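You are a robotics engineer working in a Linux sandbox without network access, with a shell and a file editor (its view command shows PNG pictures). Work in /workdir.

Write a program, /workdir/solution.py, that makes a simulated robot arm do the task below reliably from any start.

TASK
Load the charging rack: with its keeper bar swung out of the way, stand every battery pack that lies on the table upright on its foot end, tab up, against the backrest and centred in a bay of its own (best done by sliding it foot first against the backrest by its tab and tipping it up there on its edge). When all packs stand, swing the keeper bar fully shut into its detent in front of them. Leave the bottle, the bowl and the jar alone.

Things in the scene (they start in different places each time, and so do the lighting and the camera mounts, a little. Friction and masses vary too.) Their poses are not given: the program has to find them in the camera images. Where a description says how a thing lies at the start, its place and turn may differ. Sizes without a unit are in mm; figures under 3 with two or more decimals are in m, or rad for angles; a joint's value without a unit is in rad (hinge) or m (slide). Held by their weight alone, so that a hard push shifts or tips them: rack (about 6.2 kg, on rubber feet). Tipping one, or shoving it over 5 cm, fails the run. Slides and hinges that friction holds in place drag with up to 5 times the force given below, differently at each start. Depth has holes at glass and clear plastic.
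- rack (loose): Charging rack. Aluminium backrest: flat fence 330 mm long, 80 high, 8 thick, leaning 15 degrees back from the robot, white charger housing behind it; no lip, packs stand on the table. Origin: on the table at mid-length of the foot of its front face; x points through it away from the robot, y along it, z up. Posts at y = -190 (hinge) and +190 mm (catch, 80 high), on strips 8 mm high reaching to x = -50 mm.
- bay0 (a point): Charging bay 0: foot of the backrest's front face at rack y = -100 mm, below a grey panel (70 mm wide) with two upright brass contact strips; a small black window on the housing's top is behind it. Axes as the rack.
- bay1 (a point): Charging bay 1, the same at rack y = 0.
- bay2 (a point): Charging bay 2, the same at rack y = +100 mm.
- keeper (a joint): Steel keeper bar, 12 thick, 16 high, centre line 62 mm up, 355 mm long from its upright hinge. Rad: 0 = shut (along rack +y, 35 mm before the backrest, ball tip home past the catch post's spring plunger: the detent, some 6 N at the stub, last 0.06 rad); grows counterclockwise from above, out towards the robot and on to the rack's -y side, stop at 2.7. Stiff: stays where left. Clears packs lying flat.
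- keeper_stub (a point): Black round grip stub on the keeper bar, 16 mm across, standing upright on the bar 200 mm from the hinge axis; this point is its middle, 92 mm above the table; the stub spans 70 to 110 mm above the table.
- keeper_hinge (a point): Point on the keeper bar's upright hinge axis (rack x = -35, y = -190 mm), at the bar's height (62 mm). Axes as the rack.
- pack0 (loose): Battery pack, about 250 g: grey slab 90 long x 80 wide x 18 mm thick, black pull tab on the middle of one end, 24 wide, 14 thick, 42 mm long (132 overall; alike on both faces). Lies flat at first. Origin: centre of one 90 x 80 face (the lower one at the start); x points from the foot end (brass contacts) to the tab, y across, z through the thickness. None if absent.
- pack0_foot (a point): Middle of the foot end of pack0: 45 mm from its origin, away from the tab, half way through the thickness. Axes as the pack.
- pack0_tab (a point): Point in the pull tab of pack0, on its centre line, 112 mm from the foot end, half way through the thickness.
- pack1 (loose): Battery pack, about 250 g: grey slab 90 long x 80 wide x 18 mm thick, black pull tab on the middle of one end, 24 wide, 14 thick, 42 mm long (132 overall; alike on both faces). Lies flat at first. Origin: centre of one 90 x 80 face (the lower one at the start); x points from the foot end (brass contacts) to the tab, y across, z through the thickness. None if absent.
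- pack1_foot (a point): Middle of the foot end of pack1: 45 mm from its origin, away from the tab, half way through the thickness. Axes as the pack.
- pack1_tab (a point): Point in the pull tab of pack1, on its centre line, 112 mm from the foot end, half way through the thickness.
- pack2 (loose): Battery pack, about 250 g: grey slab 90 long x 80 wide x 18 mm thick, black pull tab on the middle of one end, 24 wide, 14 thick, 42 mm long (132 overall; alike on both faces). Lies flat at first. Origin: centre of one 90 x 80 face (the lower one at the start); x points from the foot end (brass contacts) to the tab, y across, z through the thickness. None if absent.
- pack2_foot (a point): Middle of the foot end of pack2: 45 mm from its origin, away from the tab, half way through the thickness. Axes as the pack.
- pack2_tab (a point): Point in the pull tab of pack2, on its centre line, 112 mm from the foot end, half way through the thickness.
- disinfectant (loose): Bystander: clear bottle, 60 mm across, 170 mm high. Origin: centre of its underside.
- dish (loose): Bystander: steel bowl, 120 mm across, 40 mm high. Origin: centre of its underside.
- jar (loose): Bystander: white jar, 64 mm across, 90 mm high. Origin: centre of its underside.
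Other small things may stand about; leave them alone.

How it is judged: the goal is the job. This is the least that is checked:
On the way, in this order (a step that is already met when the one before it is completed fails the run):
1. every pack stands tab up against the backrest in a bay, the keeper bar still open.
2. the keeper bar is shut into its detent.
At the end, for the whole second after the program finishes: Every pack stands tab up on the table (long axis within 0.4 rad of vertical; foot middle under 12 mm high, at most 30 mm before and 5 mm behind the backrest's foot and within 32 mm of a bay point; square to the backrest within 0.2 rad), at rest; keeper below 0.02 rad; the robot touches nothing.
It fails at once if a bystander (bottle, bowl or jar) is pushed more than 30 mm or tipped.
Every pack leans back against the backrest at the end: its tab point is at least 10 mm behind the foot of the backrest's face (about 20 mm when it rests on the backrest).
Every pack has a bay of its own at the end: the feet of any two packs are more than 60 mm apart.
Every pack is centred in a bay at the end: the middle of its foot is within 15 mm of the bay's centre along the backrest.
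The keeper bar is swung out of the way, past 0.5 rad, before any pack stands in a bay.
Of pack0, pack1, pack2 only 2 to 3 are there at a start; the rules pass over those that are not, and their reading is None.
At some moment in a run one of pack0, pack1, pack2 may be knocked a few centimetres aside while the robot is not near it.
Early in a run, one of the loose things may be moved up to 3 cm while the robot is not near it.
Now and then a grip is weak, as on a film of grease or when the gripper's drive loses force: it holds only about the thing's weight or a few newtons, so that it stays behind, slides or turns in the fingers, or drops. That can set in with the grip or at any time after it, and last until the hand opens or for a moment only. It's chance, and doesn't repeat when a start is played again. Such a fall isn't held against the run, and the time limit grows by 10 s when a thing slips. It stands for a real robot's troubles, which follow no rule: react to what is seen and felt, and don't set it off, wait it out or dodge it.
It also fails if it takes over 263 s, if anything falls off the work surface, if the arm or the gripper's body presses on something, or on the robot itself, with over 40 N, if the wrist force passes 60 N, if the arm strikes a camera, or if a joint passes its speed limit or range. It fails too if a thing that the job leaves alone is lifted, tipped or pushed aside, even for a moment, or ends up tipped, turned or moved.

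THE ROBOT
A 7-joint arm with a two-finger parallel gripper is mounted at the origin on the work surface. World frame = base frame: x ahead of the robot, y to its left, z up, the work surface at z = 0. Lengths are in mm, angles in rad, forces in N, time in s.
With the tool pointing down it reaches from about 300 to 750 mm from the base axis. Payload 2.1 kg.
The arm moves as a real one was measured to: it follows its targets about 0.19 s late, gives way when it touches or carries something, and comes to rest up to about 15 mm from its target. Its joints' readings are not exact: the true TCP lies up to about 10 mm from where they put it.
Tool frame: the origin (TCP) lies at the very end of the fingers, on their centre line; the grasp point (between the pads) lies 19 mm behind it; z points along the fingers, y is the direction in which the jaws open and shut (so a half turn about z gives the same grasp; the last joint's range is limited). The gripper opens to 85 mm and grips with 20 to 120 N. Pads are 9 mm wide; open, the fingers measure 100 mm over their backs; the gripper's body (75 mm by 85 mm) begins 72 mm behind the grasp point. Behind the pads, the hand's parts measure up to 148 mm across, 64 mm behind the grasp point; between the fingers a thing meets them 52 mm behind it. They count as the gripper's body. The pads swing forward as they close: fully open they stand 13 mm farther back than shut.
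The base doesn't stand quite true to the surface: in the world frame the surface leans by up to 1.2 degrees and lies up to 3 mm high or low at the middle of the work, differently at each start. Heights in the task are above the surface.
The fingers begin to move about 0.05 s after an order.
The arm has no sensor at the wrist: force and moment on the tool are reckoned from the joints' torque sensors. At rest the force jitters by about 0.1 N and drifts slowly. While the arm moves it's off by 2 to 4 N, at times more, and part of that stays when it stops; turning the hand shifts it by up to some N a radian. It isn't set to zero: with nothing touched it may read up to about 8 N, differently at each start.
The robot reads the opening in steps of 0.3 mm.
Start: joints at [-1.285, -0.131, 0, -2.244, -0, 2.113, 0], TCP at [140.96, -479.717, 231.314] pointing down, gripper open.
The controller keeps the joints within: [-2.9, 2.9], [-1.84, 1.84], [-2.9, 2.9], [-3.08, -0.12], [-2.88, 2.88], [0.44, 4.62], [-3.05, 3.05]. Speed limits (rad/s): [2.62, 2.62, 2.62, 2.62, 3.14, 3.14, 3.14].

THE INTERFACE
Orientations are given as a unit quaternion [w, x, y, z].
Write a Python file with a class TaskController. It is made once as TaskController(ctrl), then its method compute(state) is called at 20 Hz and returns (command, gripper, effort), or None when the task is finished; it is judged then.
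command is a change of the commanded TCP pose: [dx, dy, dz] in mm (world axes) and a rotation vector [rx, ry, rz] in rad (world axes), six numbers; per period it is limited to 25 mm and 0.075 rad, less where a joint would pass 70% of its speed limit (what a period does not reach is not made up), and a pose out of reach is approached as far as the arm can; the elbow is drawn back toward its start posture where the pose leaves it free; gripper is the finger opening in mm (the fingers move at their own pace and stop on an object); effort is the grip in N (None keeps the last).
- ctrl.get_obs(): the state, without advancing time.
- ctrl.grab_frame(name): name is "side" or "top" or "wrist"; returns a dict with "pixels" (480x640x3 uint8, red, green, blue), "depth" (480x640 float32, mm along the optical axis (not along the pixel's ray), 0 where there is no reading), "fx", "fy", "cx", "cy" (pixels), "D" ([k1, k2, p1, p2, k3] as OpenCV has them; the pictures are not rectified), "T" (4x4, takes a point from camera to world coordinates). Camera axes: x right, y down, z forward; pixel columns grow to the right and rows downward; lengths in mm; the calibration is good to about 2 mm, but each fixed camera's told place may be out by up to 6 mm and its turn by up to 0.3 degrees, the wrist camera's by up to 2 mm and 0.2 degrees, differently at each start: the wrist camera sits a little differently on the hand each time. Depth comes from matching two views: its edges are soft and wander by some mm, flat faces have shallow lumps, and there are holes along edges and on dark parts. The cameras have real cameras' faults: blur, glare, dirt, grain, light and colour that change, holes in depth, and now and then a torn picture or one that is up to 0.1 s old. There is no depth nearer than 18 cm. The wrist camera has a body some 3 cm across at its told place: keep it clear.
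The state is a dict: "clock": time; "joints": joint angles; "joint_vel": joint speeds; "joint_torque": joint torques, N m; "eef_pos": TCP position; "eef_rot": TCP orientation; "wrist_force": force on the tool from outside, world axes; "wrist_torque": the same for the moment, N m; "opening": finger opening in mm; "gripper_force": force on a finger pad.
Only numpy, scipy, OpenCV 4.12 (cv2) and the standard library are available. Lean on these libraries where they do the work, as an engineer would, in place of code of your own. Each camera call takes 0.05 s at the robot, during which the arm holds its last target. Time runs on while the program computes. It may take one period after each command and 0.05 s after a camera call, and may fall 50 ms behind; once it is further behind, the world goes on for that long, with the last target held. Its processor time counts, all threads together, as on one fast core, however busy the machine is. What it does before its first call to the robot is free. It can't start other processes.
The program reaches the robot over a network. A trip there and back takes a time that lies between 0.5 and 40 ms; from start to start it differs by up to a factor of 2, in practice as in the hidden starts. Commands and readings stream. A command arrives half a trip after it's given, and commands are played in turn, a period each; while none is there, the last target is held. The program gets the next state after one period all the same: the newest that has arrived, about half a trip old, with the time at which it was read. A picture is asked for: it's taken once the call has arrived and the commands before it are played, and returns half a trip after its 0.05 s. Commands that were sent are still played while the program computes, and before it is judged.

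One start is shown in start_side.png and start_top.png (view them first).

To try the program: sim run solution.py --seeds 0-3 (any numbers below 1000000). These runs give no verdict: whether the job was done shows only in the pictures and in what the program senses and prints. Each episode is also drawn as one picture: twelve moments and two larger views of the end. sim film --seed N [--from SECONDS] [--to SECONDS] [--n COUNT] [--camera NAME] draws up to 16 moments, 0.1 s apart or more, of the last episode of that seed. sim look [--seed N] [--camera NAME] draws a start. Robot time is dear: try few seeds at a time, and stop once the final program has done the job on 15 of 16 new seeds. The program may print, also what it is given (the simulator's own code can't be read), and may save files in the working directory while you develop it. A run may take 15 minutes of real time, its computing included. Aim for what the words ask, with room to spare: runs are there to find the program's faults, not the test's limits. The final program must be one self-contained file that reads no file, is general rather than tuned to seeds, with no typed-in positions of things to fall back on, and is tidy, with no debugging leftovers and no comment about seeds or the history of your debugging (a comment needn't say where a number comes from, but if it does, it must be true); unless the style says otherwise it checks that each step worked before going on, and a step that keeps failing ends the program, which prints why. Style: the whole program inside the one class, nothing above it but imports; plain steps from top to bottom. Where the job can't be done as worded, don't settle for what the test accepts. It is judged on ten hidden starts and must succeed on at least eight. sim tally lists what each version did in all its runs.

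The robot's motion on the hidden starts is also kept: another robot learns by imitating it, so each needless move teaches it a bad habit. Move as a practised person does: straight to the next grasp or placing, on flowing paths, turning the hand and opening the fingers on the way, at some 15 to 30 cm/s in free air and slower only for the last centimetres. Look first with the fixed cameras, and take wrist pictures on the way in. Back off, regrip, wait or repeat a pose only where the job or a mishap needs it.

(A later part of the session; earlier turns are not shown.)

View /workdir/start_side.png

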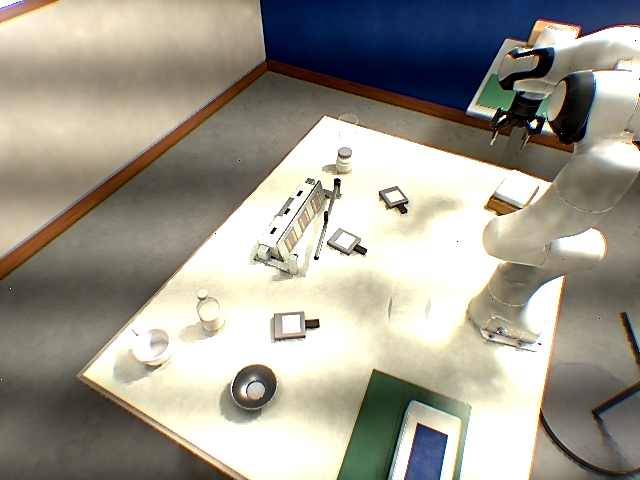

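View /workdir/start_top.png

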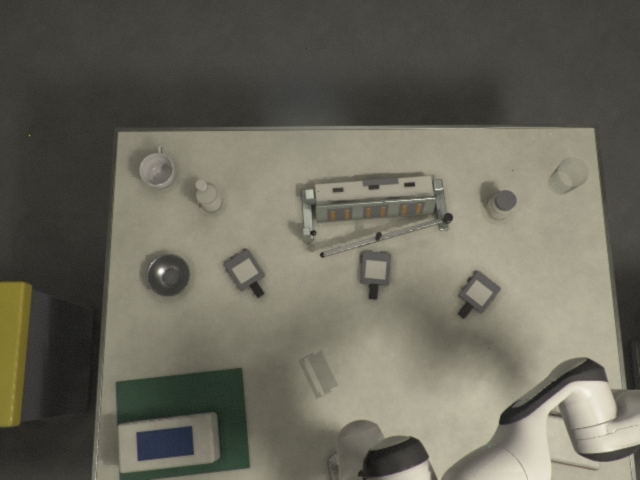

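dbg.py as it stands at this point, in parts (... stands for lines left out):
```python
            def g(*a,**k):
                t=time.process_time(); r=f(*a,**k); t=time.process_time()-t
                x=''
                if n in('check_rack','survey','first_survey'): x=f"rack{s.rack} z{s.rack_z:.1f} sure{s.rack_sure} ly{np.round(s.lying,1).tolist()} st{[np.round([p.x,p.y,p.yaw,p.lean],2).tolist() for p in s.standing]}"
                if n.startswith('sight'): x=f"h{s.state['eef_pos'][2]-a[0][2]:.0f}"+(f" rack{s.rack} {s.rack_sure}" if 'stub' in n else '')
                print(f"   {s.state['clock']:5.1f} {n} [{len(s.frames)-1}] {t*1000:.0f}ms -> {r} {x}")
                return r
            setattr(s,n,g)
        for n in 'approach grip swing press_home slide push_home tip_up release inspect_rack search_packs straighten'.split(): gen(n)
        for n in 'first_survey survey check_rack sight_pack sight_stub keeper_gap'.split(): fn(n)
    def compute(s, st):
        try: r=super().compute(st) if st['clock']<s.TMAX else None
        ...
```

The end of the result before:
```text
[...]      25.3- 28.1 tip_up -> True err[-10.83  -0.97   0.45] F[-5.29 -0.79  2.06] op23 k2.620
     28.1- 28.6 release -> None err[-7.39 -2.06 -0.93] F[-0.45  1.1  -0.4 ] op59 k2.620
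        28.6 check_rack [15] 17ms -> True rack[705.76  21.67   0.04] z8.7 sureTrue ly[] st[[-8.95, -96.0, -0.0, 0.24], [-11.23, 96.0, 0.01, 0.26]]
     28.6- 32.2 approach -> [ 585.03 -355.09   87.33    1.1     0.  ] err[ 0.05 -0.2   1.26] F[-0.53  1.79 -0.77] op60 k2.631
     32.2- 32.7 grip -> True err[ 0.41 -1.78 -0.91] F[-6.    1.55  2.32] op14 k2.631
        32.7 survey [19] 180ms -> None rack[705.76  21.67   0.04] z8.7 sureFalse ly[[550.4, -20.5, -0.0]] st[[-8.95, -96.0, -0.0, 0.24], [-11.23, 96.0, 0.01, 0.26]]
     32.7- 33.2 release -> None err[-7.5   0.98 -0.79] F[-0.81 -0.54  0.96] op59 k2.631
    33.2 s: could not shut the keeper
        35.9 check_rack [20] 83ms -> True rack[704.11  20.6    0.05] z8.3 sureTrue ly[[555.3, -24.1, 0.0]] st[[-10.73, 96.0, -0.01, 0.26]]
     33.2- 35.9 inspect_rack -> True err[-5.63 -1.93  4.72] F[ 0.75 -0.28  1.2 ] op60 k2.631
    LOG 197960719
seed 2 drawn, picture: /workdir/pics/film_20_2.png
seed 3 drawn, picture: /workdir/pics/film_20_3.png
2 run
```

```bash
cd /workdir; python3 tr.py 3 2.6 5.3 2; python3 tr.py 3 10.2 12.0 2; python3 tr.py 2 18.8 20.5 2; python3 fr.py 2 19 19d 15 15d 1 2
```

View /workdir/m.png

```text
 2.73 approach  ref -184.0  -52.9  144.6 |act -199.2  -67.9  186.4 |sent-ref    8.7   -2.1    0.6 |F    0.2   -0.0   -1.3 op60.0
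 2.92 approach  ref -181.5  -49.3  128.5 |act -188.8  -56.6  153.5 |sent-ref    9.7   -1.3    0.4 |F   -0.4   -0.8   -1.7 op60.0
 3.02 approach  ref -180.2  -47.7  115.0 |act -185.8  -54.1  143.9 |sent-ref   10.1   -0.9    0.7 |F    0.2   -0.7   -2.0 op60.0
 3.22 approach  ref -179.6  -46.9  104.0 |act -180.5  -50.6  129.2 |sent-ref    9.6   -0.6    0.4 |F   -0.0   -1.3   -0.6 op60.0
 3.32 approach  ref -179.4  -46.6   95.4 |act -179.2  -48.6  122.0 |sent-ref    9.4   -0.4   -1.2 |F   -1.4   -1.2   -0.6 op60.0
 3.42 approach  ref -179.3  -46.5   88.9 |act -177.3  -47.8  114.5 |sent-ref    8.8   -0.5   -1.4 |F   -1.4   -1.0   -0.6 op60.0
 3.52 approach  ref -179.3  -46.5   85.7 |act -175.7  -47.2  105.5 |sent-ref    7.8   -0.4   -1.7 |F   -0.1   -0.6   -0.5 op60.0
 3.62 approach  ref -179.2  -46.4   85.8 |act -175.1  -46.7   95.9 |sent-ref    6.8   -0.3   -2.3 |F   -1.0   -0.2   -1.8 op60.0
 3.72 approach  ref -179.2  -46.4   85.8 |act -175.4  -46.3   88.1 |sent-ref    6.1   -0.4   -2.1 |F   -1.7   -0.5   -1.8 op60.0
 3.82 approach  ref -179.2  -46.4   85.8 |act -176.0  -46.4   83.6 |sent-ref    5.5   -0.5   -1.3 |F   -0.8    0.3   -1.1 op60.0
 3.92 approach  ref -179.2  -46.4   85.8 |act -176.4  -46.8   82.3 |sent-ref    4.9   -0.3   -0.4 |F   -0.9    0.5   -1.0 op60.0
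 4.02 approach  ref -179.2  -46.4   85.8 |act -176.4  -47.1   82.0 |sent-ref    4.3   -0.1    0.3 |F   -0.6    0.7   -1.0 op60.0
 4.12 approach  ref -179.2  -46.4   85.8 |act -176.5  -47.3   81.6 |sent-ref    3.7    0.0    1.2 |F   -1.0    0.5   -0.6 op60.0
 4.22 approach  ref -179.2  -46.4   85.8 |act -176.6  -47.5   81.3 |sent-ref    3.2    0.2    2.2 |F   -0.8    0.6   -0.5 op60.0
 4.32 approach  ref -179.2  -46.4   85.8 |act -176.7  -47.7   81.1 |sent-ref    2.7    0.5    3.2 |F   -1.1    0.6   -0.8 op60.0
 4.42 approach  ref -179.2  -46.4   85.8 |act -176.6  -48.0   81.4 |sent-ref    2.2    0.9    4.0 |F   -1.6    0.4   -0.6 op60.0
 4.52 approach  ref -179.2  -46.4   85.8 |act -176.3  -48.4   82.3 |sent-ref    1.5    1.3    4.7 |F   -1.8    0.2   -0.4 op60.0
 4.62 approach  ref -179.2  -46.4   85.8 |act -175.8  -48.7   83.3 |sent-ref    0.8    1.8    5.1 |F   -1.4    0.2   -0.6 op60.0
 4.72 approach  ref -179.2  -46.4   85.8 |act -175.6  -48.8   84.3 |sent-ref   -0.0    2.3    5.3 |F   -1.7    0.5   -0.9 op60.0
 4.82 grip      ref -179.2  -46.4   85.8 |act -175.9  -48.7   84.9 |sent-ref   -0.7    2.8    5.4 |F    0.1    0.3    0.2 op60.0
 4.92 grip      ref -179.2  -46.4   85.8 |act -176.6  -48.2   85.3 |sent-ref   -1.2    3.1    5.5 |F    0.2   -0.1   -0.1 op52.9
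 5.02 grip      ref -179.2  -46.4   85.8 |act -177.4  -47.7   85.5 |sent-ref   -1.5    3.3    5.5 |F    0.3   -0.3   -0.5 op37.9
 5.12 grip      ref -179.2  -46.4   85.8 |act -178.3  -47.3   85.6 |sent-ref   -1.5    3.3    5.5 |F    1.2   -0.5   -0.4 op22.7
 5.22 grip      ref -179.2  -46.4   85.8 |act -178.6  -47.1   86.1 |sent-ref   -1.5    3.3    5.5 |F    2.1   -1.0   -3.9 op14.3
10.21 approach  ref -273.7 -382.7   95.3 |act -254.8 -375.1  157.5 |sent-ref   -3.4    5.9    2.7 |F    0.8   -1.6    0.3 op60.0
10.41 approach  ref -276.9 -381.2   70.6 |act -274.0 -377.6  121.4 |sent-ref   -2.2    4.8    2.2 |F   -0.2    0.0   -0.9 op60.0
10.51 approach  ref -278.3 -379.9   50.9 |act -280.8 -376.7  102.4 |sent-ref   -0.2    3.1    0.6 |F   -0.3   -0.9    0.6 op60.0
10.70 approach  ref -279.0 -379.0   35.4 |act -283.7 -376.3   73.1 |sent-ref    1.5    1.9    0.2 |F    0.9   -1.6   -1.2 op60.0
10.80 approach  ref -279.2 -378.6   23.2 |act -284.3 -376.3   60.6 |sent-ref    3.0    0.9   -1.7 |F    0.6   -1.3    0.6 op60.0
10.90 approach  ref -279.3 -378.4   13.5 |act -283.4 -376.6   48.8 |sent-ref    3.8    0.5   -1.7 |F    0.4   -0.9    1.1 op60.0
11.00 approach  ref -279.3 -378.4    5.9 |act -282.3 -376.3   35.6 |sent-ref    4.3    0.1   -1.9 |F    1.0   -1.4    0.3 op60.0
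11.10 approach  ref -279.3 -378.3    2.3 |act -282.3 -375.7   22.2 |sent-ref    4.9   -0.6   -2.2 |F    1.2   -1.1   -0.4 op60.0
11.20 approach  ref -279.3 -378.3    0.6 |act -282.8 -375.0   10.7 |sent-ref    5.7   -1.4   -1.8 |F    1.1   -0.9   -0.2 op60.0
11.30 approach  ref -279.3 -378.3    0.6 |act -283.3 -374.6    2.7 |sent-ref    6.6   -2.2   -1.1 |F    0.3   -1.4   -1.5 op60.0
11.40 approach  ref -279.3 -378.3    0.6 |act -283.0 -375.0   -1.4 |sent-ref    7.3   -2.8   -0.4 |F    0.1   -0.9   -0.9 op60.0
11.50 approach  ref -279.3 -378.3    0.6 |act -281.6 -376.2   -1.9 |sent-ref    7.7   -3.2    0.0 |F   -0.3   -0.5   -1.3 op60.0
11.60 grip      ref -279.3 -378.3    0.6 |act -279.6 -377.7   -0.6 |sent-ref    7.6   -3.2    0.1 |F    0.0    0.0    0.0 op60.0
11.70 grip      ref -279.3 -378.3    0.6 |act -277.9 -379.0    0.7 |sent-ref    7.1   -2.9   -0.0 |F   -0.0   -0.3   -0.3 op59.4
11.80 grip      ref -279.3 -378.3    0.6 |act -277.0 -379.5    1.3 |sent-ref    6.5   -2.6   -0.2 |F    0.0   -0.3   -0.4 op45.4
11.90 grip      ref -279.3 -378.3    0.6 |act -276.9 -379.4    1.3 |sent-ref    6.5   -2.6   -0.2 |F   -0.0   -0.3   -0.5 op30.5
12.00 slide     ref -278.2 -375.7    1.7 |act -276.8 -379.3    1.3 |sent-ref    6.1   -2.4   -0.3 |F   -1.7    1.4    3.8 op22.7
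18.80 approach  ref -223.6  110.3   80.9 |act -200.1   83.6  142.8 |sent-ref   -6.5    1.9    3.2 |F    0.4    0.9    2.3 op60.0
18.98 approach  ref -226.7  114.0   60.2 |act -222.9   99.5  107.9 |sent-ref   -5.0    3.0    2.9 |F   -1.4    1.7   -0.5 op60.0
19.17 approach  ref -228.1  116.3   43.8 |act -234.0  108.0   81.4 |sent-ref   -2.3    3.7    2.1 |F   -0.9    1.5    0.3 op60.0
19.27 approach  ref -228.6  117.3   30.5 |act -236.2  110.7   68.5 |sent-ref    0.1    4.4    0.8 |F   -0.4    0.5    0.9 op60.0
19.37 approach  ref -228.8  117.6   20.0 |act -235.5  113.1   57.7 |sent-ref    1.7    5.0   -0.7 |F    0.2    0.1    0.9 op60.0
19.47 approach  ref -228.9  117.8   11.6 |act -234.5  115.7   45.5 |sent-ref    2.6    4.9   -1.0 |F    0.8    1.2    0.6 op60.0
19.57 approach  ref -228.9  117.8    6.1 |act -234.8  117.8   32.0 |sent-ref    3.9    4.7   -1.5 |F   -1.3    1.0    0.6 op60.0
19.67 approach  ref -228.9  117.8    2.9 |act -235.6  119.3   19.6 |sent-ref    5.5    4.3   -1.8 |F   -0.5    0.3   -0.0 op60.0
19.77 approach  ref -228.9  117.8    2.9 |act -235.4  120.0   10.1 |sent-ref    6.8    3.7   -1.6 |F    0.6    0.5    0.1 op60.0
19.87 approach  ref -228.9  117.8    2.9 |act -234.0  119.9    4.1 |sent-ref    7.7    3.3   -1.2 |F   -0.7    0.5   -0.2 op60.0
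19.97 approach  ref -228.9  117.8    2.9 |act -231.9  119.5    1.4 |sent-ref    8.2    3.0   -0.8 |F    0.1    1.5   -0.7 op60.0
20.07 grip      ref -228.9  117.8    2.9 |act -229.5  119.2    1.3 |sent-ref    8.1    2.8   -0.5 |F    0.0    0.0    0.0 op60.0
20.17 grip      ref -228.9  117.8    2.9 |act -227.5  119.1    2.1 |sent-ref    7.6    2.5   -0.4 |F   -0.6   -0.0   -0.1 op58.5
20.27 grip      ref -228.9  117.8    2.9 |act -226.6  119.1    2.6 |sent-ref    7.0    2.3   -0.4 |F   -0.5    0.2   -0.4 op44.2
20.37 grip      ref -228.9  117.8    2.9 |act -226.5  119.0    2.6 |sent-ref    7.0    2.3   -0.4 |F   -0.7    0.0   -0.4 op29.2
20.47 slide     ref -227.9  116.2    3.6 |act -226.2  119.4    2.8 |sent-ref    6.6    2.0   -0.4 |F   -0.6   -0.3    0.7 op23.0
```

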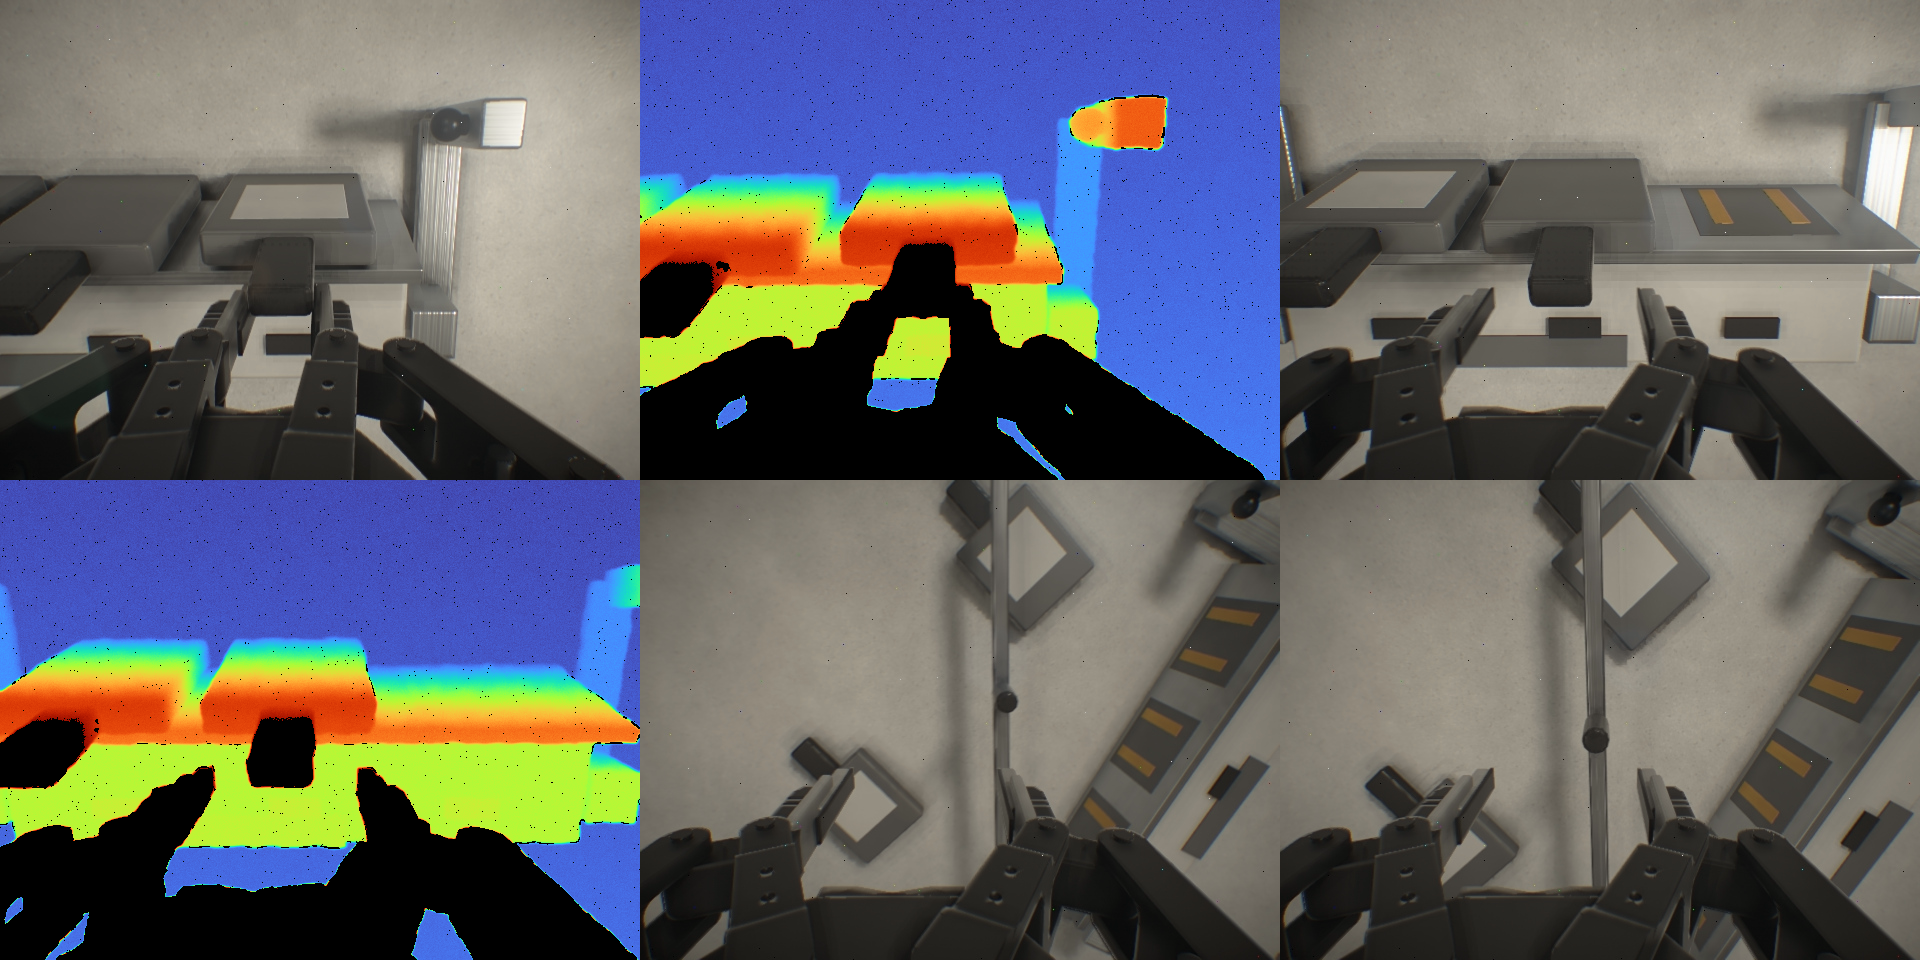

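```bash
cd /workdir; python3 - <<'E'
from ed import *
between("    def run(self):","    # ------------------------------------------------------------------ handling",'''    def run(self):
        self.start_arm()
        self.first_survey()
        while True:
            crooked = [pack for pack in self.standing if not self.well_placed(pack)]
            unfinished = self.lying or crooked or len(self.standing) < self.count
            if unfinished and self.keeper < self.keeper_goal(room=70) - 0.2:
                name, step = "open the keeper", self.open_keeper()
            elif not self.rack_sure:
                name, step = "see the rack", self.inspect_rack()
            elif crooked:
                name, step = "straighten a pack", self.straighten(crooked[0])
            elif self.lying:
                name, step = "load a pack", self.load_pack()
            elif unfinished:
                name, step = "find every pack", self.search_packs()
            elif not self.shut:
                name, step = "shut the keeper", self.shut_keeper()
            else:
                print(f"Done: {len(self.standing)} packs stand in their bays and the keeper is shut.")
                return
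            if (yield from step):
                self.failures[name] = 0
                continue
            self.failures[name] = self.failures.get(name, 0) + 1
            print(f"{self.state['clock']:.1f} s: could not {name}")
            if self.failures[name] == self.TRIES:
                raise RuntimeError(f"could not {name} in {self.TRIES} tries")

    def first_survey(self):
        """Find the table, the rack, the keeper, the packs and the clutter with the fixed cameras."""
        for camera, other in (("top", "side"), ("top", "side"), ("side", "top")) * 2:
            view = self.look(camera)
            rack = view and self.fit_rack(view, self.find_rack(view))
            keeper = None if rack is None else self.find_keeper(view, rack)
            if keeper is not None:
                break
        else:
            raise RuntimeError("the fixed cameras do not show the rack and its keeper")
        self.table, self.rack, self.rack_top, self.keeper = view.table, rack, rack.copy(), keeper
        self.rack_z = self.table_z(rack)
        self.lying = self.find_packs(view)
        if len(self.lying) < len(self.BAYS):
            self.lying = self.merge(self.lying, self.find_packs(self.look(other)))
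        self.count = int(np.clip(len(self.lying), 2, 3))
        self.clutter = self.find_clutter(view)

    def open_keeper(self):
        """Swing the keeper clear of the packs, then look at the table that it uncovered."""
        self.shut = False
        if not (yield from self.grip_stub()):
            return False
        swung = yield from self.swing(self.keeper_goal(room=125))
        yield from self.release()
        if swung:
            self.survey()
        return swung

    def load_pack(self):
        """Slide the next pack to its bay, tip it up and check that it stands."""
        index, bay = self.choose_pack()
        pack = self.lying.pop(index)
        goal = np.array([*pack[:2], self.table_z(pack) + self.TIP_HEIGHT, pack[2], 0.0])
        goal = yield from self.approach(goal, self.sight_pack)
        if goal is None:
            return False
        self.lying = [other for other in self.lying if np.linalg.norm(other[:2] - goal[:2]) > 25]
        if self.standing:
            self.watch_rack(self.look("top"), self.rack_top)
        if not self.rack_sure:
            self.lying.append(goal[[0, 1, 3]])
            return True
        gripped = yield from self.grip(24.0, self.PACK_GRIP)
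        reach = self.REACH - self.to_local(goal[[0, 1, 3]], self.state["eef_pos"][:2])[0]
        if not (gripped and (yield from self.slide(bay))):
            self.lying.append(np.array([*self.state["eef_pos"][:2], self.pose[3]]))
            yield from self.release()
            return False
        corner = yield from self.push_home(reach)
        upright = corner is not None and (yield from self.tip_up(corner, bay, reach))
        yield from self.release()
        self.rack_sure = upright and (yield from self.check_bay(bay))
        return self.rack_sure

    def straighten(self, pack):
        """Take a standing pack by its tab, lift it to the middle of its bay and lean it back."""
        bay, carry_lean = self.bay_for(pack), 0.2

        def grasp(pack):
            lean = 0.1 + max(0, carry_lean - pack.lean)
            forward = self.UPRIGHT_REACH * np.sin(pack.lean) + 6 * np.sin(pack.lean + lean)
            height = self.UPRIGHT_REACH * np.cos(pack.lean) + self.THICK / 2 * abs(np.sin(pack.lean))
            x, y, yaw = self.to_world(self.rack, self.to_world([pack.x, pack.y, pack.yaw], [forward, 0, 0]))
            return np.array([x, y, self.rack_z + height, yaw, lean])

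        def sight(_):
            nonlocal pack
            seen = self.see_bay(pack.y)
            pack = seen or pack
            return seen and grasp(seen)

        goal = yield from self.approach(grasp(pack), sight)
        held = goal is not None and (yield from self.grip(24.0, 2.5 * self.PACK_GRIP))
        if held:
            lean = goal[4] + pack.lean - carry_lean             # turning the hand swings the foot in
            rest = self.tab_pose(0.0, bay, np.pi / 2 + self.BACK_LEAN, self.UPRIGHT_REACH + 5, lean)
            clear = np.array([*(-20 * self.ahead() + [0, 0, 24]), 0, 0])
            yield from self.move([goal, goal + clear * [0.5, 0.5, 1.5, 0, 0], rest + clear], self.TIP_SPEED)
            yield from self.settle(8.0)
            self.effort = self.PACK_GRIP
            yield from self.move([rest + clear, rest + clear * [0.6, 0.6, 0.1, 0, 0],
                                  rest + [*(6 * self.ahead()), 0, 0]], self.PUSH_SPEED)
            held = yield from self.lean_back(bay)
        yield from self.release()
        self.rack_sure = held and (yield from self.check_bay(bay))
        return self.rack_sure and any(abs(p.y - bay) < 50 and self.well_placed(p) for p in self.standing)

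    def check_bay(self, bay):
        """See whether the pack just let go stands, giving it time if it is still sinking back."""
        for _ in range(3):
            pack = self.see_bay(bay)
            if pack is not None and self.well_placed(pack):
                break
            yield from self.hold(4)
        return pack is not None

    def inspect_rack(self):
        """Hover in front of the rack and see where it is and what stands in it or lies before it."""
        x, y, yaw = self.to_world(self.rack, [-70, 0, 0])
        yield from self.travel(np.array([x, y, self.rack_z + 190, yaw, 0.15]))
        view = self.look("wrist")
        for _ in range(12):                     # until no pack is rocking on its foot any more
            before = self.standing
            self.rack_sure = self.measure_rack(view, [pack.y for pack in before])
            if self.rack_sure:
                self.standing = self.find_standing(view)
                still = len(before) == len(self.standing) and all(
                    abs(a.lean - b.lean) < 0.015 for a, b in zip(before, self.standing))
                if still or all(pack.lean > 0.23 for pack in self.standing):
                    break
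            yield from self.hold(4)
            view = self.look("wrist")
        if not self.rack_sure:
            yield from self.search_packs()
            return False
        self.lying = self.merge(self.find_packs(view), self.lying)
        if self.alarm and not self.lying_near_rack() and all(map(self.well_placed, self.standing)):
            self.watchful = False               # a false alarm must not come again and again
        self.alarm = False
        return True

    def search_packs(self):
        """Take the hand to the open keeper's side, out of the fixed cameras' way, and look with all cameras."""
        yield from self.travel(self.stub_pose(2.6) + [0, 0, 110, 0, 0])
        self.lying = []
        self.survey()
        for camera in ("side", "wrist"):
            self.lying = self.merge(self.lying, self.find_packs(self.look(camera)))
        if not self.lying:
            self.rack_sure = False
            if self.failures.get("find every pack", 0) >= 1 and len(self.standing) >= 2:
                print("No other pack is to be seen on the table.")
                self.count = len(self.standing)
        return bool(self.lying)

    def shut_keeper(self):
        """Check the loaded rack once more, swing the keeper into its detent and see that it is home."""
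        if not (yield from self.grip_stub(check=self.keeper > 1.5)):
            return bool(self.lying) or self.alarm
        if (yield from self.swing(0.0)):
            yield from self.press_home()
        yield from self.release(34.0)
        yield from self.move([self.pose, self.pose + [0, 0, 90, 0, 0]], self.AIR_SPEED)
        yield from self.hold(5)
        for _ in range(3):
            view = self.look("wrist")
            angle = view and self.measure_keeper(view)
            if angle is not None:
                self.keeper, self.shut = angle, angle < 0.022
                self.watch_rack(view, self.rack)
                break
        return self.shut

''')
between("    def grip_stub(self):","    def swing(",'''    def grip_stub(self, check=False):
        """Grip the keeper's stub, unless a last check of the table shows that there is still work to do."""
        self.sightings = []
        goal = yield from self.approach(self.stub_pose(self.keeper), self.sight_stub, height_matters=False)
        if goal is None:
            yield from self.travel(self.pose + [0, 0, 100, 0, 0])
            view = self.look("wrist")
            angle = view and self.find_keeper(view, self.rack)
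            self.keeper = self.keeper if angle is None else angle
            return False
        if check:
            self.survey()
            if self.lying or self.alarm:
                return False
        if (yield from self.grip(16.0, self.STUB_GRIP)):
            return True
        yield from self.release()
        return False

''')
between("    def push_home(self","        sin, cos = np.sin(angle), np.cos(angle)",'''    def push_home(self, reach):
        """Push the foot against the backrest; return the rack x at which it stopped, if that can be right."""
        forces, feet = [], []
        while self.holding() and len(feet) < 60:
            yield from self.push(soft=self.ahead())
            feet.append(self.to_local(self.rack, self.state["eef_pos"][:2])[0] + reach)
            forces.append(-self.force() @ self.ahead())
            if len(feet) > 4 and feet[-1] - feet[-3] < 1.5 and forces[-1] - min(forces) > 2.5:
                return feet[-1] if feet[-1] > -12 else None
            if feet[-1] > 16:
                break
        return None

    def tab_pose(self, corner, bay, angle, reach, lean):
        """Hand poses that hold a pack, its foot in the corner under the backrest, at angles to the table."""
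''')
rep("x = lower_edge +","x = corner + lower_edge +")
rep("np.stack([x, y, self.rack_z + z, yaw, lean], axis=-1)","np.stack([x, y, self.rack_z + z, yaw, lean + 0 * x], axis=-1)")
rep("def tip_up(self, bay, reach):","def tip_up(self, corner, bay, reach):")
rep("self.tab_pose(bay, angle, reach - press, self.END_LEAN * self.ease(angle, 1.0, 1.85))","self.tab_pose(corner, bay, angle, reach - press, 0.0)")
rep("    END_LEAN = 0.0\n","")
rep("REACH = 123.0                   # from a pack's foot to the grip point on its tab\n","REACH = 124.0                   # foot to grip point; further in, the pads roll off the tab as it pivots\n    UPRIGHT_REACH = 108.0           # foot to fingertips, when a standing pack is gripped\n")
rep("4.0, 59.0  ","4.0, 60.0  ")
rep("""            for _ in range(5):
                yield from self.step(self.pose, soft=[self.ahead(), [0, 0, 1]])
""","""            yield from self.hold(5, soft=[self.ahead(), [0, 0, 1]])
""")
rep("pack.lean > self.BACK_LEAN - 0.035","pack.lean > self.BACK_LEAN - 0.045")
rep("""        self.force_zero = self.state["wrist_force"].copy()
        self.opening, self.effort = 0.0, effort""","""        self.force_zero = self.state["wrist_force"].copy()
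        self.opening, self.effort, self.width = 0.0, effort, width""")
rep("""return self.state["opening"] > 8 and""","""return 8 < self.state["opening"] < self.width + 4 and""")
rep("""            if self.state["opening"] > opening - 6:""","""            if self.state["opening"] > min(opening - 3, self.width + 16):""")
rep("        self.opening, self.effort = self.OPENING, self.PACK_GRIP\n","        self.opening, self.effort, self.width = self.OPENING, self.PACK_GRIP, 0.0\n")
rep("        self.keeper = 0.0\n","        self.keeper, self.shut = 0.0, False\n        self.alarm, self.watchful = False, True     # about standing packs that seem disturbed\n")
rep("def keeper_goal(self):","def keeper_goal(self, room):")
rep("130 / radius","room / radius")
rep("end = np.array([-self.REACH - 22, bay])","end = np.array([-self.REACH - 16, bay])")
between("    def settle(self","    def arc(",'''    def hold(self, periods, soft=np.eye(3)):
        for _ in range(periods):
            yield from self.step(self.pose, soft)

    def settle(self, tolerance):
        """Wait until the hand is at its pose, within tolerances forward, across the jaws and upward."""
        for _ in range(24):
            offset = self.to_local(self.pose[[0, 1, 3]], self.state["eef_pos"][:2])
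            error = np.abs([*offset, self.state["eef_pos"][2] - self.pose[2]] / np.asarray(tolerance)).max()
            if error < 1:
                break
            yield from self.step(self.pose)
        return error < 2

''')
rep("        if start[4] > 0.05 and above < 150:\n","        if 80 < above < 150 and self.to_local(self.rack, start[:2])[0] > -15:\n")
rep("def approach(self, goal, sight):","def approach(self, goal, sight, height_matters=True):")
rep("220.0 if sight else 70.0","220.0")
rep("([225, 155, 105] if low else [160, 100, 60]) if sight else []","[225, 155, 105] if low else [160, 100, 60]")
rep("np.zeros(5), sight is None, 0","np.zeros(5), False, 0")
rep("[4.0, 4.0, 3.0, 0.04, 0.0]","[4.0, 4.0, 3.0, 0.04, 0.02]")
rep("""        yield from self.settle(2.5)
        return aim if np.linalg.norm(self.state["eef_pos"] - aim[:3]) < 6 else None""","""        return aim if (yield from self.settle([3.0, 5.0, 2.5 if height_matters else 7.0])) else None""")
between("    def survey(self):","    def sight_pack(",'''    def survey(self):
        """Bring what is known up to date with the top camera, while the hand is off to the keeper's side."""
        view = self.look("top")
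        if view is None:
            return
        if self.standing:
            self.watch_rack(view, self.rack_top)
        else:
            rack = self.fit_rack(view, self.find_rack(view))
            if rack is not None and np.linalg.norm((rack - self.rack_top) * [1, 1, 120]) > 8:
                self.rack, self.rack_top, self.rack_sure = rack.copy(), rack, False
        found = self.find_packs(view)
        hidden = [pack for pack in self.lying if np.linalg.norm(pack[:2] - self.pose[:2]) < 220]
        self.lying = self.merge(found, hidden)
        if not self.standing:
            self.count = min(3, max(self.count, len(found)))
            clutter = self.find_clutter(view)
            self.clutter = np.vstack([self.clutter, clutter[np.linalg.norm(clutter[:, :2] - self.pose[:2], axis=1) > 150]])

    def merge(self, packs, others):
        """Two lists of lying packs as one; where both have the same pack, the first list counts."""
        middles = [self.to_world(pack, [self.MIDDLE, 0]) for pack in packs]
        return packs + [other for other in others
                        if all(np.linalg.norm(self.to_world(other, [self.MIDDLE, 0]) - m) > 65 for m in middles)]

    def lying_near_rack(self):
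        return any(abs(y) < 180 and x > -200 for x, y, _ in (self.to_local(self.rack, pack) for pack in self.lying))

    def watch_rack(self, view, rack):
        """Raise the alarm if a picture contradicts what is thought to stand in the rack."""
        if view is not None and self.watchful and self.mismatch(view, rack) >= 10:
            self.alarm, self.rack_sure = True, False

    def measure_rack(self, view, covered):
        """Correct the rack's place from a wrist picture. Packs may hide the backrest, but then it stays put."""
        rack = view and self.fit_rack(view, self.rack, covered)
        if rack is not None:
            self.rack = rack
        elif view is None or not covered:
            return False
        self.rack_z = view.table @ [*self.to_world(self.rack, [0, self.to_local(self.rack, self.pose[:2])[1]]), 1]
        return True

    def see_bay(self, side):
        """The pack that the wrist camera shows standing under the hand, at some rack y, if any."""
        view = self.look("wrist")
        if not self.measure_rack(view, [side] + [pack.y for pack in self.standing]):
            return None
        near = [pack for pack in self.find_standing(view) if abs(pack.y - side) < 45][:1]
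        others = [pack for pack in self.standing if abs(pack.y - side) >= 45]
        self.standing = sorted(near + others, key=lambda pack: pack.y)
        return near[0] if near else None

''')
rep("packs = self.find_packs(view, near=aim) if view else []","packs = self.find_packs(view, near=aim)")
between("    def keeper_gap(self):","    # ------------------------------------------------------------------ reading",'''    def measure_keeper(self, view):
        """The keeper's angle from the direction of its bar alone, which errors of place do not spoil."""
        rough = self.find_keeper(view, self.rack)
        if rough is None:
            return None
        points = view.raised[np.abs(view.raised[:, 2] - 70) < 4]
        across, along = self.to_local([*self.HINGE, rough], self.to_local(self.rack, points[:, :2])).T
        on_bar = (np.abs(across) < 16) & (along > 60) & (along < self.BAR_LENGTH - 25)
        on_bar &= np.abs(along - self.STUB_RADIUS) > 20
        if on_bar.sum() < 50 or np.ptp(along[on_bar]) < 120:
            return None
        return rough - np.arctan(np.polyfit(along[on_bar], across[on_bar], 1)[0])

''')
rep("def fit_rack(self, view, guess):","def fit_rack(self, view, guess, covered=()):")
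rep("""        for pack in self.standing:
            keep &= np.abs(side - pack.y) > 36""","""        for y in covered:
            keep &= np.abs(side - y) > 46""")
between("        score = np.sqrt(strips).sum(axis=1)","    def find_keeper",'''        score = np.sqrt(strips).sum(axis=1) - np.abs(shifts) / 150
        best = np.argmax(score)
        if (strips[best] > 0.035).sum() < 2:
            return None
        peak = (score > 0.9 * score[best]) & (np.abs(shifts - shifts[best]) < 8)
        return self.to_world(rack, [0, shifts[peak].mean(), 0])

''')
rep("""        cell, middle = self.CELL, self.MIDDLE
        if near is None:""","""        if view is None:
            return []
        cell, middle = self.CELL, self.MIDDLE
        if near is None:""")
rep("""            pack = self.fit_pack(view, self.to_world(place, [-middle, 0, 0]))
""","""            guess = self.to_world(place, [-middle, 0, 0])
            pack = self.fit_pack(view, guess, labelled=True)
            if pack is None and view.wrist and self.flatness(view, guess) > 0.85:
                pack = self.fit_pack(view, guess, labelled=False)
""")
rep("def fit_pack(self, view, pack):","def fit_pack(self, view, pack, labelled):")
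rep("shade, whole, label = self.pack_model(grid)","shade, whole, label = self.pack_model(grid, labelled)")
rep("label if view.wrist else whole","label if view.wrist and labelled else whole")
rep("def pack_model(self, xy):","def pack_model(self, xy, labelled=True):")
rep("28)] = 1.1","28)] = 1.1 if labelled else 0.55")
between("    def find_standing(self","        edges = np.arange(-230",'''    def before_backrest(self, view, rack):
        """Rack x, rack y, height and distance before the backrest of the points on it or just before it."""
        points = view.raised[(view.raised[:, 2] > 28) & (view.raised[:, 2] < 76)]
        x, y = self.to_local(rack, points[:, :2]).T
        before = points[:, 2] * np.tan(self.BACK_LEAN) - x
        keep = (before > -8) & (before < 42) & (np.abs(y) < 176)
        return x[keep], y[keep], points[keep, 2], before[keep]

    def mismatch(self, view, rack):
        """The length of backrest along which a picture shows something other than what should be there."""
        _, y, _, before = self.before_backrest(view, rack)
        inside = np.max([40 - np.abs(y - pack.y) for pack in self.standing], axis=0)
        wrong = np.where(inside > 0, np.abs(before - self.THICK) > 9, before > 9)
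        clear_of_edges = (np.abs(inside) > 5) & (np.abs(y) < 160)
        edges = np.arange(-160, 161, 4)
        bad, every = (np.histogram(y[clear_of_edges & part], edges)[0] for part in (wrong, True))
        return 4 * np.sum((every >= 3) & (bad > 0.7 * every))

    def find_standing(self, view):
        """The packs that stand at the backrest: foot place in the rack's frame, and lean."""
        x, y, height, before = self.before_backrest(view, self.rack)
        front = before > 10
''')
rep("first_survey survey check_rack sight_pack sight_stub keeper_gap","first_survey survey see_bay sight_pack sight_stub measure_keeper mismatch",'dbg.py')
rep("('check_rack',","('see_bay',",'dbg.py')
rep("x=''","x=''; rr=None",'dbg.py')
rep("-> {r} {x}","-> {r if n!='see_bay' else r is not None} {x}",'dbg.py')
rep("                s.tag=old\n","                s.tag=old\n                if n=='inspect_rack': print('      rack',s.rack,np.round(s.lying,1).tolist(),[np.round([p.x,p.y,p.yaw,p.lean],2).tolist() for p in s.standing])\n",'dbg.py')
E
./go.sh 2-3; grep -v sight last.txt
```

```text
seed 2: ran (43.58 s, 0.4 s of it while the program computed)
  peaks (forces smoothed over 0.04 s; joint_speed as a share of its limit): {'wrist_N': 18.74, 'joint_speed': 0.47}
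  printed:
         0.0 first_survey [0] 241ms -> None rack[678.85 -79.49  -0.13] z0.2 sureFalse ly[[397.7, -207.3, -0.5], [408.3, 372.4, 0.3], [455.7, 56.8, -0.4]] st[]
      0.0-  3.6 approach -> [542.55 -87.13  84.04  -1.15   0.  ] err[ 4.02 -0.2   6.68] F[ 1.1  -1.04  1.49] op60 k0.515
      3.6-  4.0 grip -> True err[ 3.43 -1.89 -1.86] F[-1.85 -0.25 -0.32] op14 k0.515
      4.0-  6.2 swing -> True err[-4.63  6.14 -1.13] F[-1.49  4.57 -3.82] op14 k1.915
      6.2-  6.6 release -> None err[-1.24  1.78  0.46] F[-1.82  1.58 -1.94] op37 k1.915
         6.6 survey [4] 202ms -> None rack[677.86 -86.43  -0.1 ] z2.9 sureTrue ly[[408.3, 372.4, 0.3], [455.2, 56.8, -0.4], [397.7, -207.3, -0.5]] st[]
      6.6-  9.3 approach -> [ 396.4  -216.57   -0.79   -0.43    0.  ] err[-0.74  4.48  1.73] F[-0.77  1.38 -1.47] op60 k1.915
      9.3-  9.7 grip -> True err[ 2.57 -2.4  -0.54] F[-1.11 -0.43  0.67] op23 k1.915
      9.7- 11.1 slide -> True err[-16.21   2.2   -0.74] F[-0.36  0.36 -1.87] op23 k1.915
     11.1- 11.8 push_home -> -1.9980301861770897 err[-12.76  -0.36  -1.22] F[-3.68  0.6  -0.66] op23 k1.915
        14.1 see_bay [8] 24ms -> True rack[674.7  -88.12  -0.1 ] z0.7 sureTrue ly[[408.3, 372.4, 0.3], [455.2, 56.8, -0.4]] st[[-8.99, -98.0, 0.0, 0.23]]
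     11.8- 14.1 tip_up -> True err[-11.06   1.84  -2.61] F[-1.49  0.38 -1.68] op23 k1.915
     14.1- 14.5 release -> None err[-3.07 -2.76 -2.3 ] F[-0.01  0.45 -0.35] op46 k1.915
        14.5 see_bay [9] 29ms -> True rack[674.52 -88.11  -0.1 ] z0.5 sureTrue ly[[408.3, 372.4, 0.3], [455.2, 56.8, -0.4]] st[[-10.01, -98.0, -0.0, 0.27]]
     14.5- 17.5 approach -> [457.31  52.13   2.91  -0.4    0.  ] err[-1.87  1.39 -1.62] F[ 0.04 -0.26 -1.23] op60 k1.915
        17.5 mismatch [13] 0ms -> 0 
     17.5- 18.0 grip -> True err[ 4.05  2.38 -0.09] F[-2.22  0.85  3.84] op23 k1.915
     18.0- 19.4 slide -> True err[-16.28   2.41   1.25] F[-1.31 -0.35 -0.99] op23 k1.915
     19.4- 20.4 push_home -> 5.854724028149931 err[-13.37   0.44  -0.84] F[-5.71  0.46  0.24] op23 k1.915
        22.6 see_bay [14] 29ms -> True rack[677.62 -86.91  -0.1 ] z1.9 sureTrue ly[[408.3, 372.4, 0.3]] st[[-10.01, -98.0, -0.0, 0.27], [-8.78, -2.0, 0.01, 0.25]]
     20.4- 22.6 tip_up -> True err[-10.41   2.26  -3.56] F[-2.35 -1.3  -1.39] op23 k1.915
     22.6- 23.0 release -> None err[-3.45 -3.34 -2.84] F[-0.86  0.21  1.54] op46 k1.915
        23.0 see_bay [15] 26ms -> True rack[677.16 -86.86  -0.11] z1.8 sureTrue ly[[408.3, 372.4, 0.3]] st[[-10.01, -98.0, -0.0, 0.27], [-8.98, -2.0, 0.0, 0.27]]
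     23.0- 26.6 approach -> [404.81 377.51   7.54   0.33   0.  ] err[-1.11 -1.05  1.03] F[-1.37 -1.17  0.37] op60 k1.915
        26.6 mismatch [19] 0ms -> 0 
     26.6- 27.1 grip -> True err[3.16 2.59 0.2 ] F[-1.67 -0.22  3.4 ] op23 k1.915
     27.1- 29.8 slide -> True err[-17.06   3.69   2.17] F[-1.84  1.51  0.64] op23 k1.915
     29.8- 30.6 push_home -> -1.1612293446864044 err[-13.22   1.68  -0.49] F[-4.35  1.3   1.  ] op23 k1.915
        32.8 see_bay [20] 26ms -> True rack[677.16 -86.86  -0.11] z3.3 sureTrue ly[] st[[-10.01, -98.0, -0.0, 0.27], [-8.98, -2.0, 0.0, 0.27], [-5.82, 100.0, 0.01, 0.22]]
     30.6- 32.8 tip_up -> True err[-8.82  1.83 -1.26] F[-0.15  1.61  1.74] op23 k1.915
     32.8- 33.2 release -> None err[-4.   -0.29 -2.25] F[0.09 1.76 1.29] op46 k1.915
        33.2 see_bay [21] 27ms -> True rack[677.16 -86.86  -0.11] z3.2 sureTrue ly[] st[[-10.01, -98.0, -0.0, 0.27], [-8.98, -2.0, 0.0, 0.27], [-6.12, 100.0, 0.01, 0.26]]
     33.2- 36.3 approach -> [ 423.18 -326.76   80.85    0.27    0.  ] err[-0.9  -0.01  6.  ] F[0.23 2.57 1.13] op60 k1.945
        36.3 mismatch [25] 4ms -> 4 
        36.3 survey [25] 104ms -> None rack[677.16 -86.86  -0.11] z3.2 sureTrue ly[] st[[-10.01, -98.0, -0.0, 0.27], [-8.98, -2.0, 0.0, 0.27], [-6.12, 100.0, 0.01, 0.26]]
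     36.3- 36.8 grip -> True err[-0.67  0.08 -1.78] F[-2.23 -0.1   2.86] op14 k1.945
     36.8- 39.4 swing -> True err[-15.84   2.52  -5.87] F[-2.11 -1.38 -9.93] op14 k0.080
     39.4- 40.3 press_home -> None err[-32.49   3.76   0.4 ] F[-22.88   2.52   6.87] op14 k0.080
     40.3- 40.9 release -> None err[-5.87  0.5   2.1 ] F[-0.04 -1.73 -1.36] op34 k0.080
        42.0 measure_keeper [26] 4ms -> 0.006125318079086969 
        42.0 mismatch [26] 0ms -> 4 
    Done: 3 packs stand in their bays and the keeper is shut.
    LOG 313540802
seed 3: ran (37.06 s, 0.23 s of it while the program computed)
  peaks (forces smoothed over 0.04 s; joint_speed as a share of its limit): {'wrist_N': 14.01, 'joint_speed': 0.46}
  printed:
         0.0 first_survey [1] 390ms -> None rack[698.6   22.36   0.03] z-1.8 sureFalse ly[[435.6, -363.6, -0.0], [409.7, 274.9, 0.9]] st[]
      0.0-  3.8 approach -> [522.54 -32.75  85.75  -0.74   0.  ] err[4.1  0.07 5.97] F[-0.49 -0.46 -0.87] op60 k0.791
      3.8-  4.3 grip -> True err[ 2.83 -0.56 -3.69] F[-1.96  1.45  2.1 ] op14 k0.791
      4.3-  6.9 swing -> True err[-6.96  2.9  -4.3 ] F[ -3.48   0.49 -10.73] op14 k2.594
      6.9-  7.2 release -> None err[ 1.46 -1.57  4.17] F[-0.12 -1.19 -0.91] op36 k2.594
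         7.2 survey [5] 137ms -> None rack[699.72  22.36   0.04] z7.0 sureTrue ly[[409.6, 275.1, 0.9], [435.6, -363.6, -0.0]] st[]
      7.2- 10.4 approach -> [ 437.31 -368.83    0.62    0.04    0.  ] err[-2.33  2.04 -2.38] F[-1.59 -0.55 -0.86] op60 k2.594
     10.4- 10.8 grip -> True err[ 2.35 -1.03  0.76] F[-1.7   2.24  3.66] op23 k2.594
     10.8- 12.9 slide -> True err[-20.91  -0.79   6.64] F[ 0.62  0.91 -2.1 ] op23 k2.594
     12.9- 13.7 push_home -> -0.3586699892776437 err[-14.    -1.37   0.37] F[-3.44  0.4   0.65] op23 k2.594
        16.0 see_bay [9] 21ms -> True rack[699.69  19.35   0.05] z6.8 sureTrue ly[[409.6, 275.1, 0.9]] st[[-8.85, -98.0, 0.0, 0.24]]
     13.7- 16.0 tip_up -> True err[-9.18 -0.27 -1.43] F[0.55 0.48 2.31] op23 k2.594
     16.0- 16.4 release -> None err[-5.07 -1.39 -1.32] F[ 0.51 -0.16  0.67] op45 k2.594
        16.4 see_bay [10] 24ms -> True rack[699.56  19.35   0.05] z6.7 sureTrue ly[[409.6, 275.1, 0.9]] st[[-8.89, -96.0, -0.0, 0.24]]
     16.4- 19.8 approach -> [414.24 280.97   2.85   0.9    0.  ] err[-2.93 -1.05  0.53] F[0.96 0.33 1.15] op60 k2.594
        19.8 mismatch [14] 4ms -> 0 
     19.8- 20.3 grip -> True err[ 2.49  1.13 -1.59] F[-3.34 -1.38  3.56] op23 k2.594
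     20.3- 22.6 slide -> True err[-22.85  -3.01   4.98] F[-0.94 -0.4  -0.77] op23 k2.594
     22.6- 23.6 push_home -> 6.120002037505714 err[-15.45  -0.43  -0.81] F[-4.28 -0.02 -0.72] op23 k2.594
        25.9 see_bay [15] 25ms -> True rack[705.92  21.67   0.04] z7.8 sureTrue ly[] st[[-8.89, -96.0, -0.0, 0.24], [-8.69, 96.0, 0.01, 0.23]]
     23.6- 25.9 tip_up -> True err[-8.37 -0.73 -0.16] F[-0.28 -0.16  1.28] op23 k2.594
     25.9- 26.3 release -> None err[-4.78 -2.44 -1.06] F[-0.05  0.47 -0.95] op45 k2.594
        26.3 see_bay [16] 19ms -> True rack[705.89  21.67   0.04] z7.7 sureTrue ly[] st[[-8.89, -96.0, -0.0, 0.24], [-9.1, 96.0, 0.01, 0.24]]
     26.3- 29.7 approach -> [ 579.67 -352.94   87.16    1.07    0.  ] err[ 1.85 -1.24  5.4 ] F[ 0.84 -0.16  0.29] op60 k2.599
        29.7 mismatch [20] 0ms -> 0 
        29.7 survey [20] 129ms -> None rack[705.89  21.67   0.04] z7.7 sureTrue ly[] st[[-8.89, -96.0, -0.0, 0.24], [-9.1, 96.0, 0.01, 0.24]]
     29.7- 30.3 grip -> True err[ 2.38 -2.73 -1.4 ] F[-2.34  0.48 -0.85] op14 k2.599
     30.3- 33.6 swing -> True err[-13.83   6.78  -3.35] F[-10.47   2.98  -5.48] op14 k0.065
     33.6- 33.9 press_home -> None err[-16.82   6.94  -3.05] F[-17.84   4.03   1.64] op14 k0.065
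     33.9- 34.4 release -> None err[-2.73  0.64  2.8 ] F[ 0.58  1.22 -0.94] op34 k0.065
        35.5 measure_keeper [21] 0ms -> 0.003644159629297547 
        35.5 mismatch [21] 4ms -> 8 
    Done: 2 packs stand in their bays and the keeper is shut.
    LOG 449073079
seed 2 drawn, picture: /workdir/pics/film_22_2.png
seed 3 drawn, picture: /workdir/pics/film_22_3.png
2 run
```

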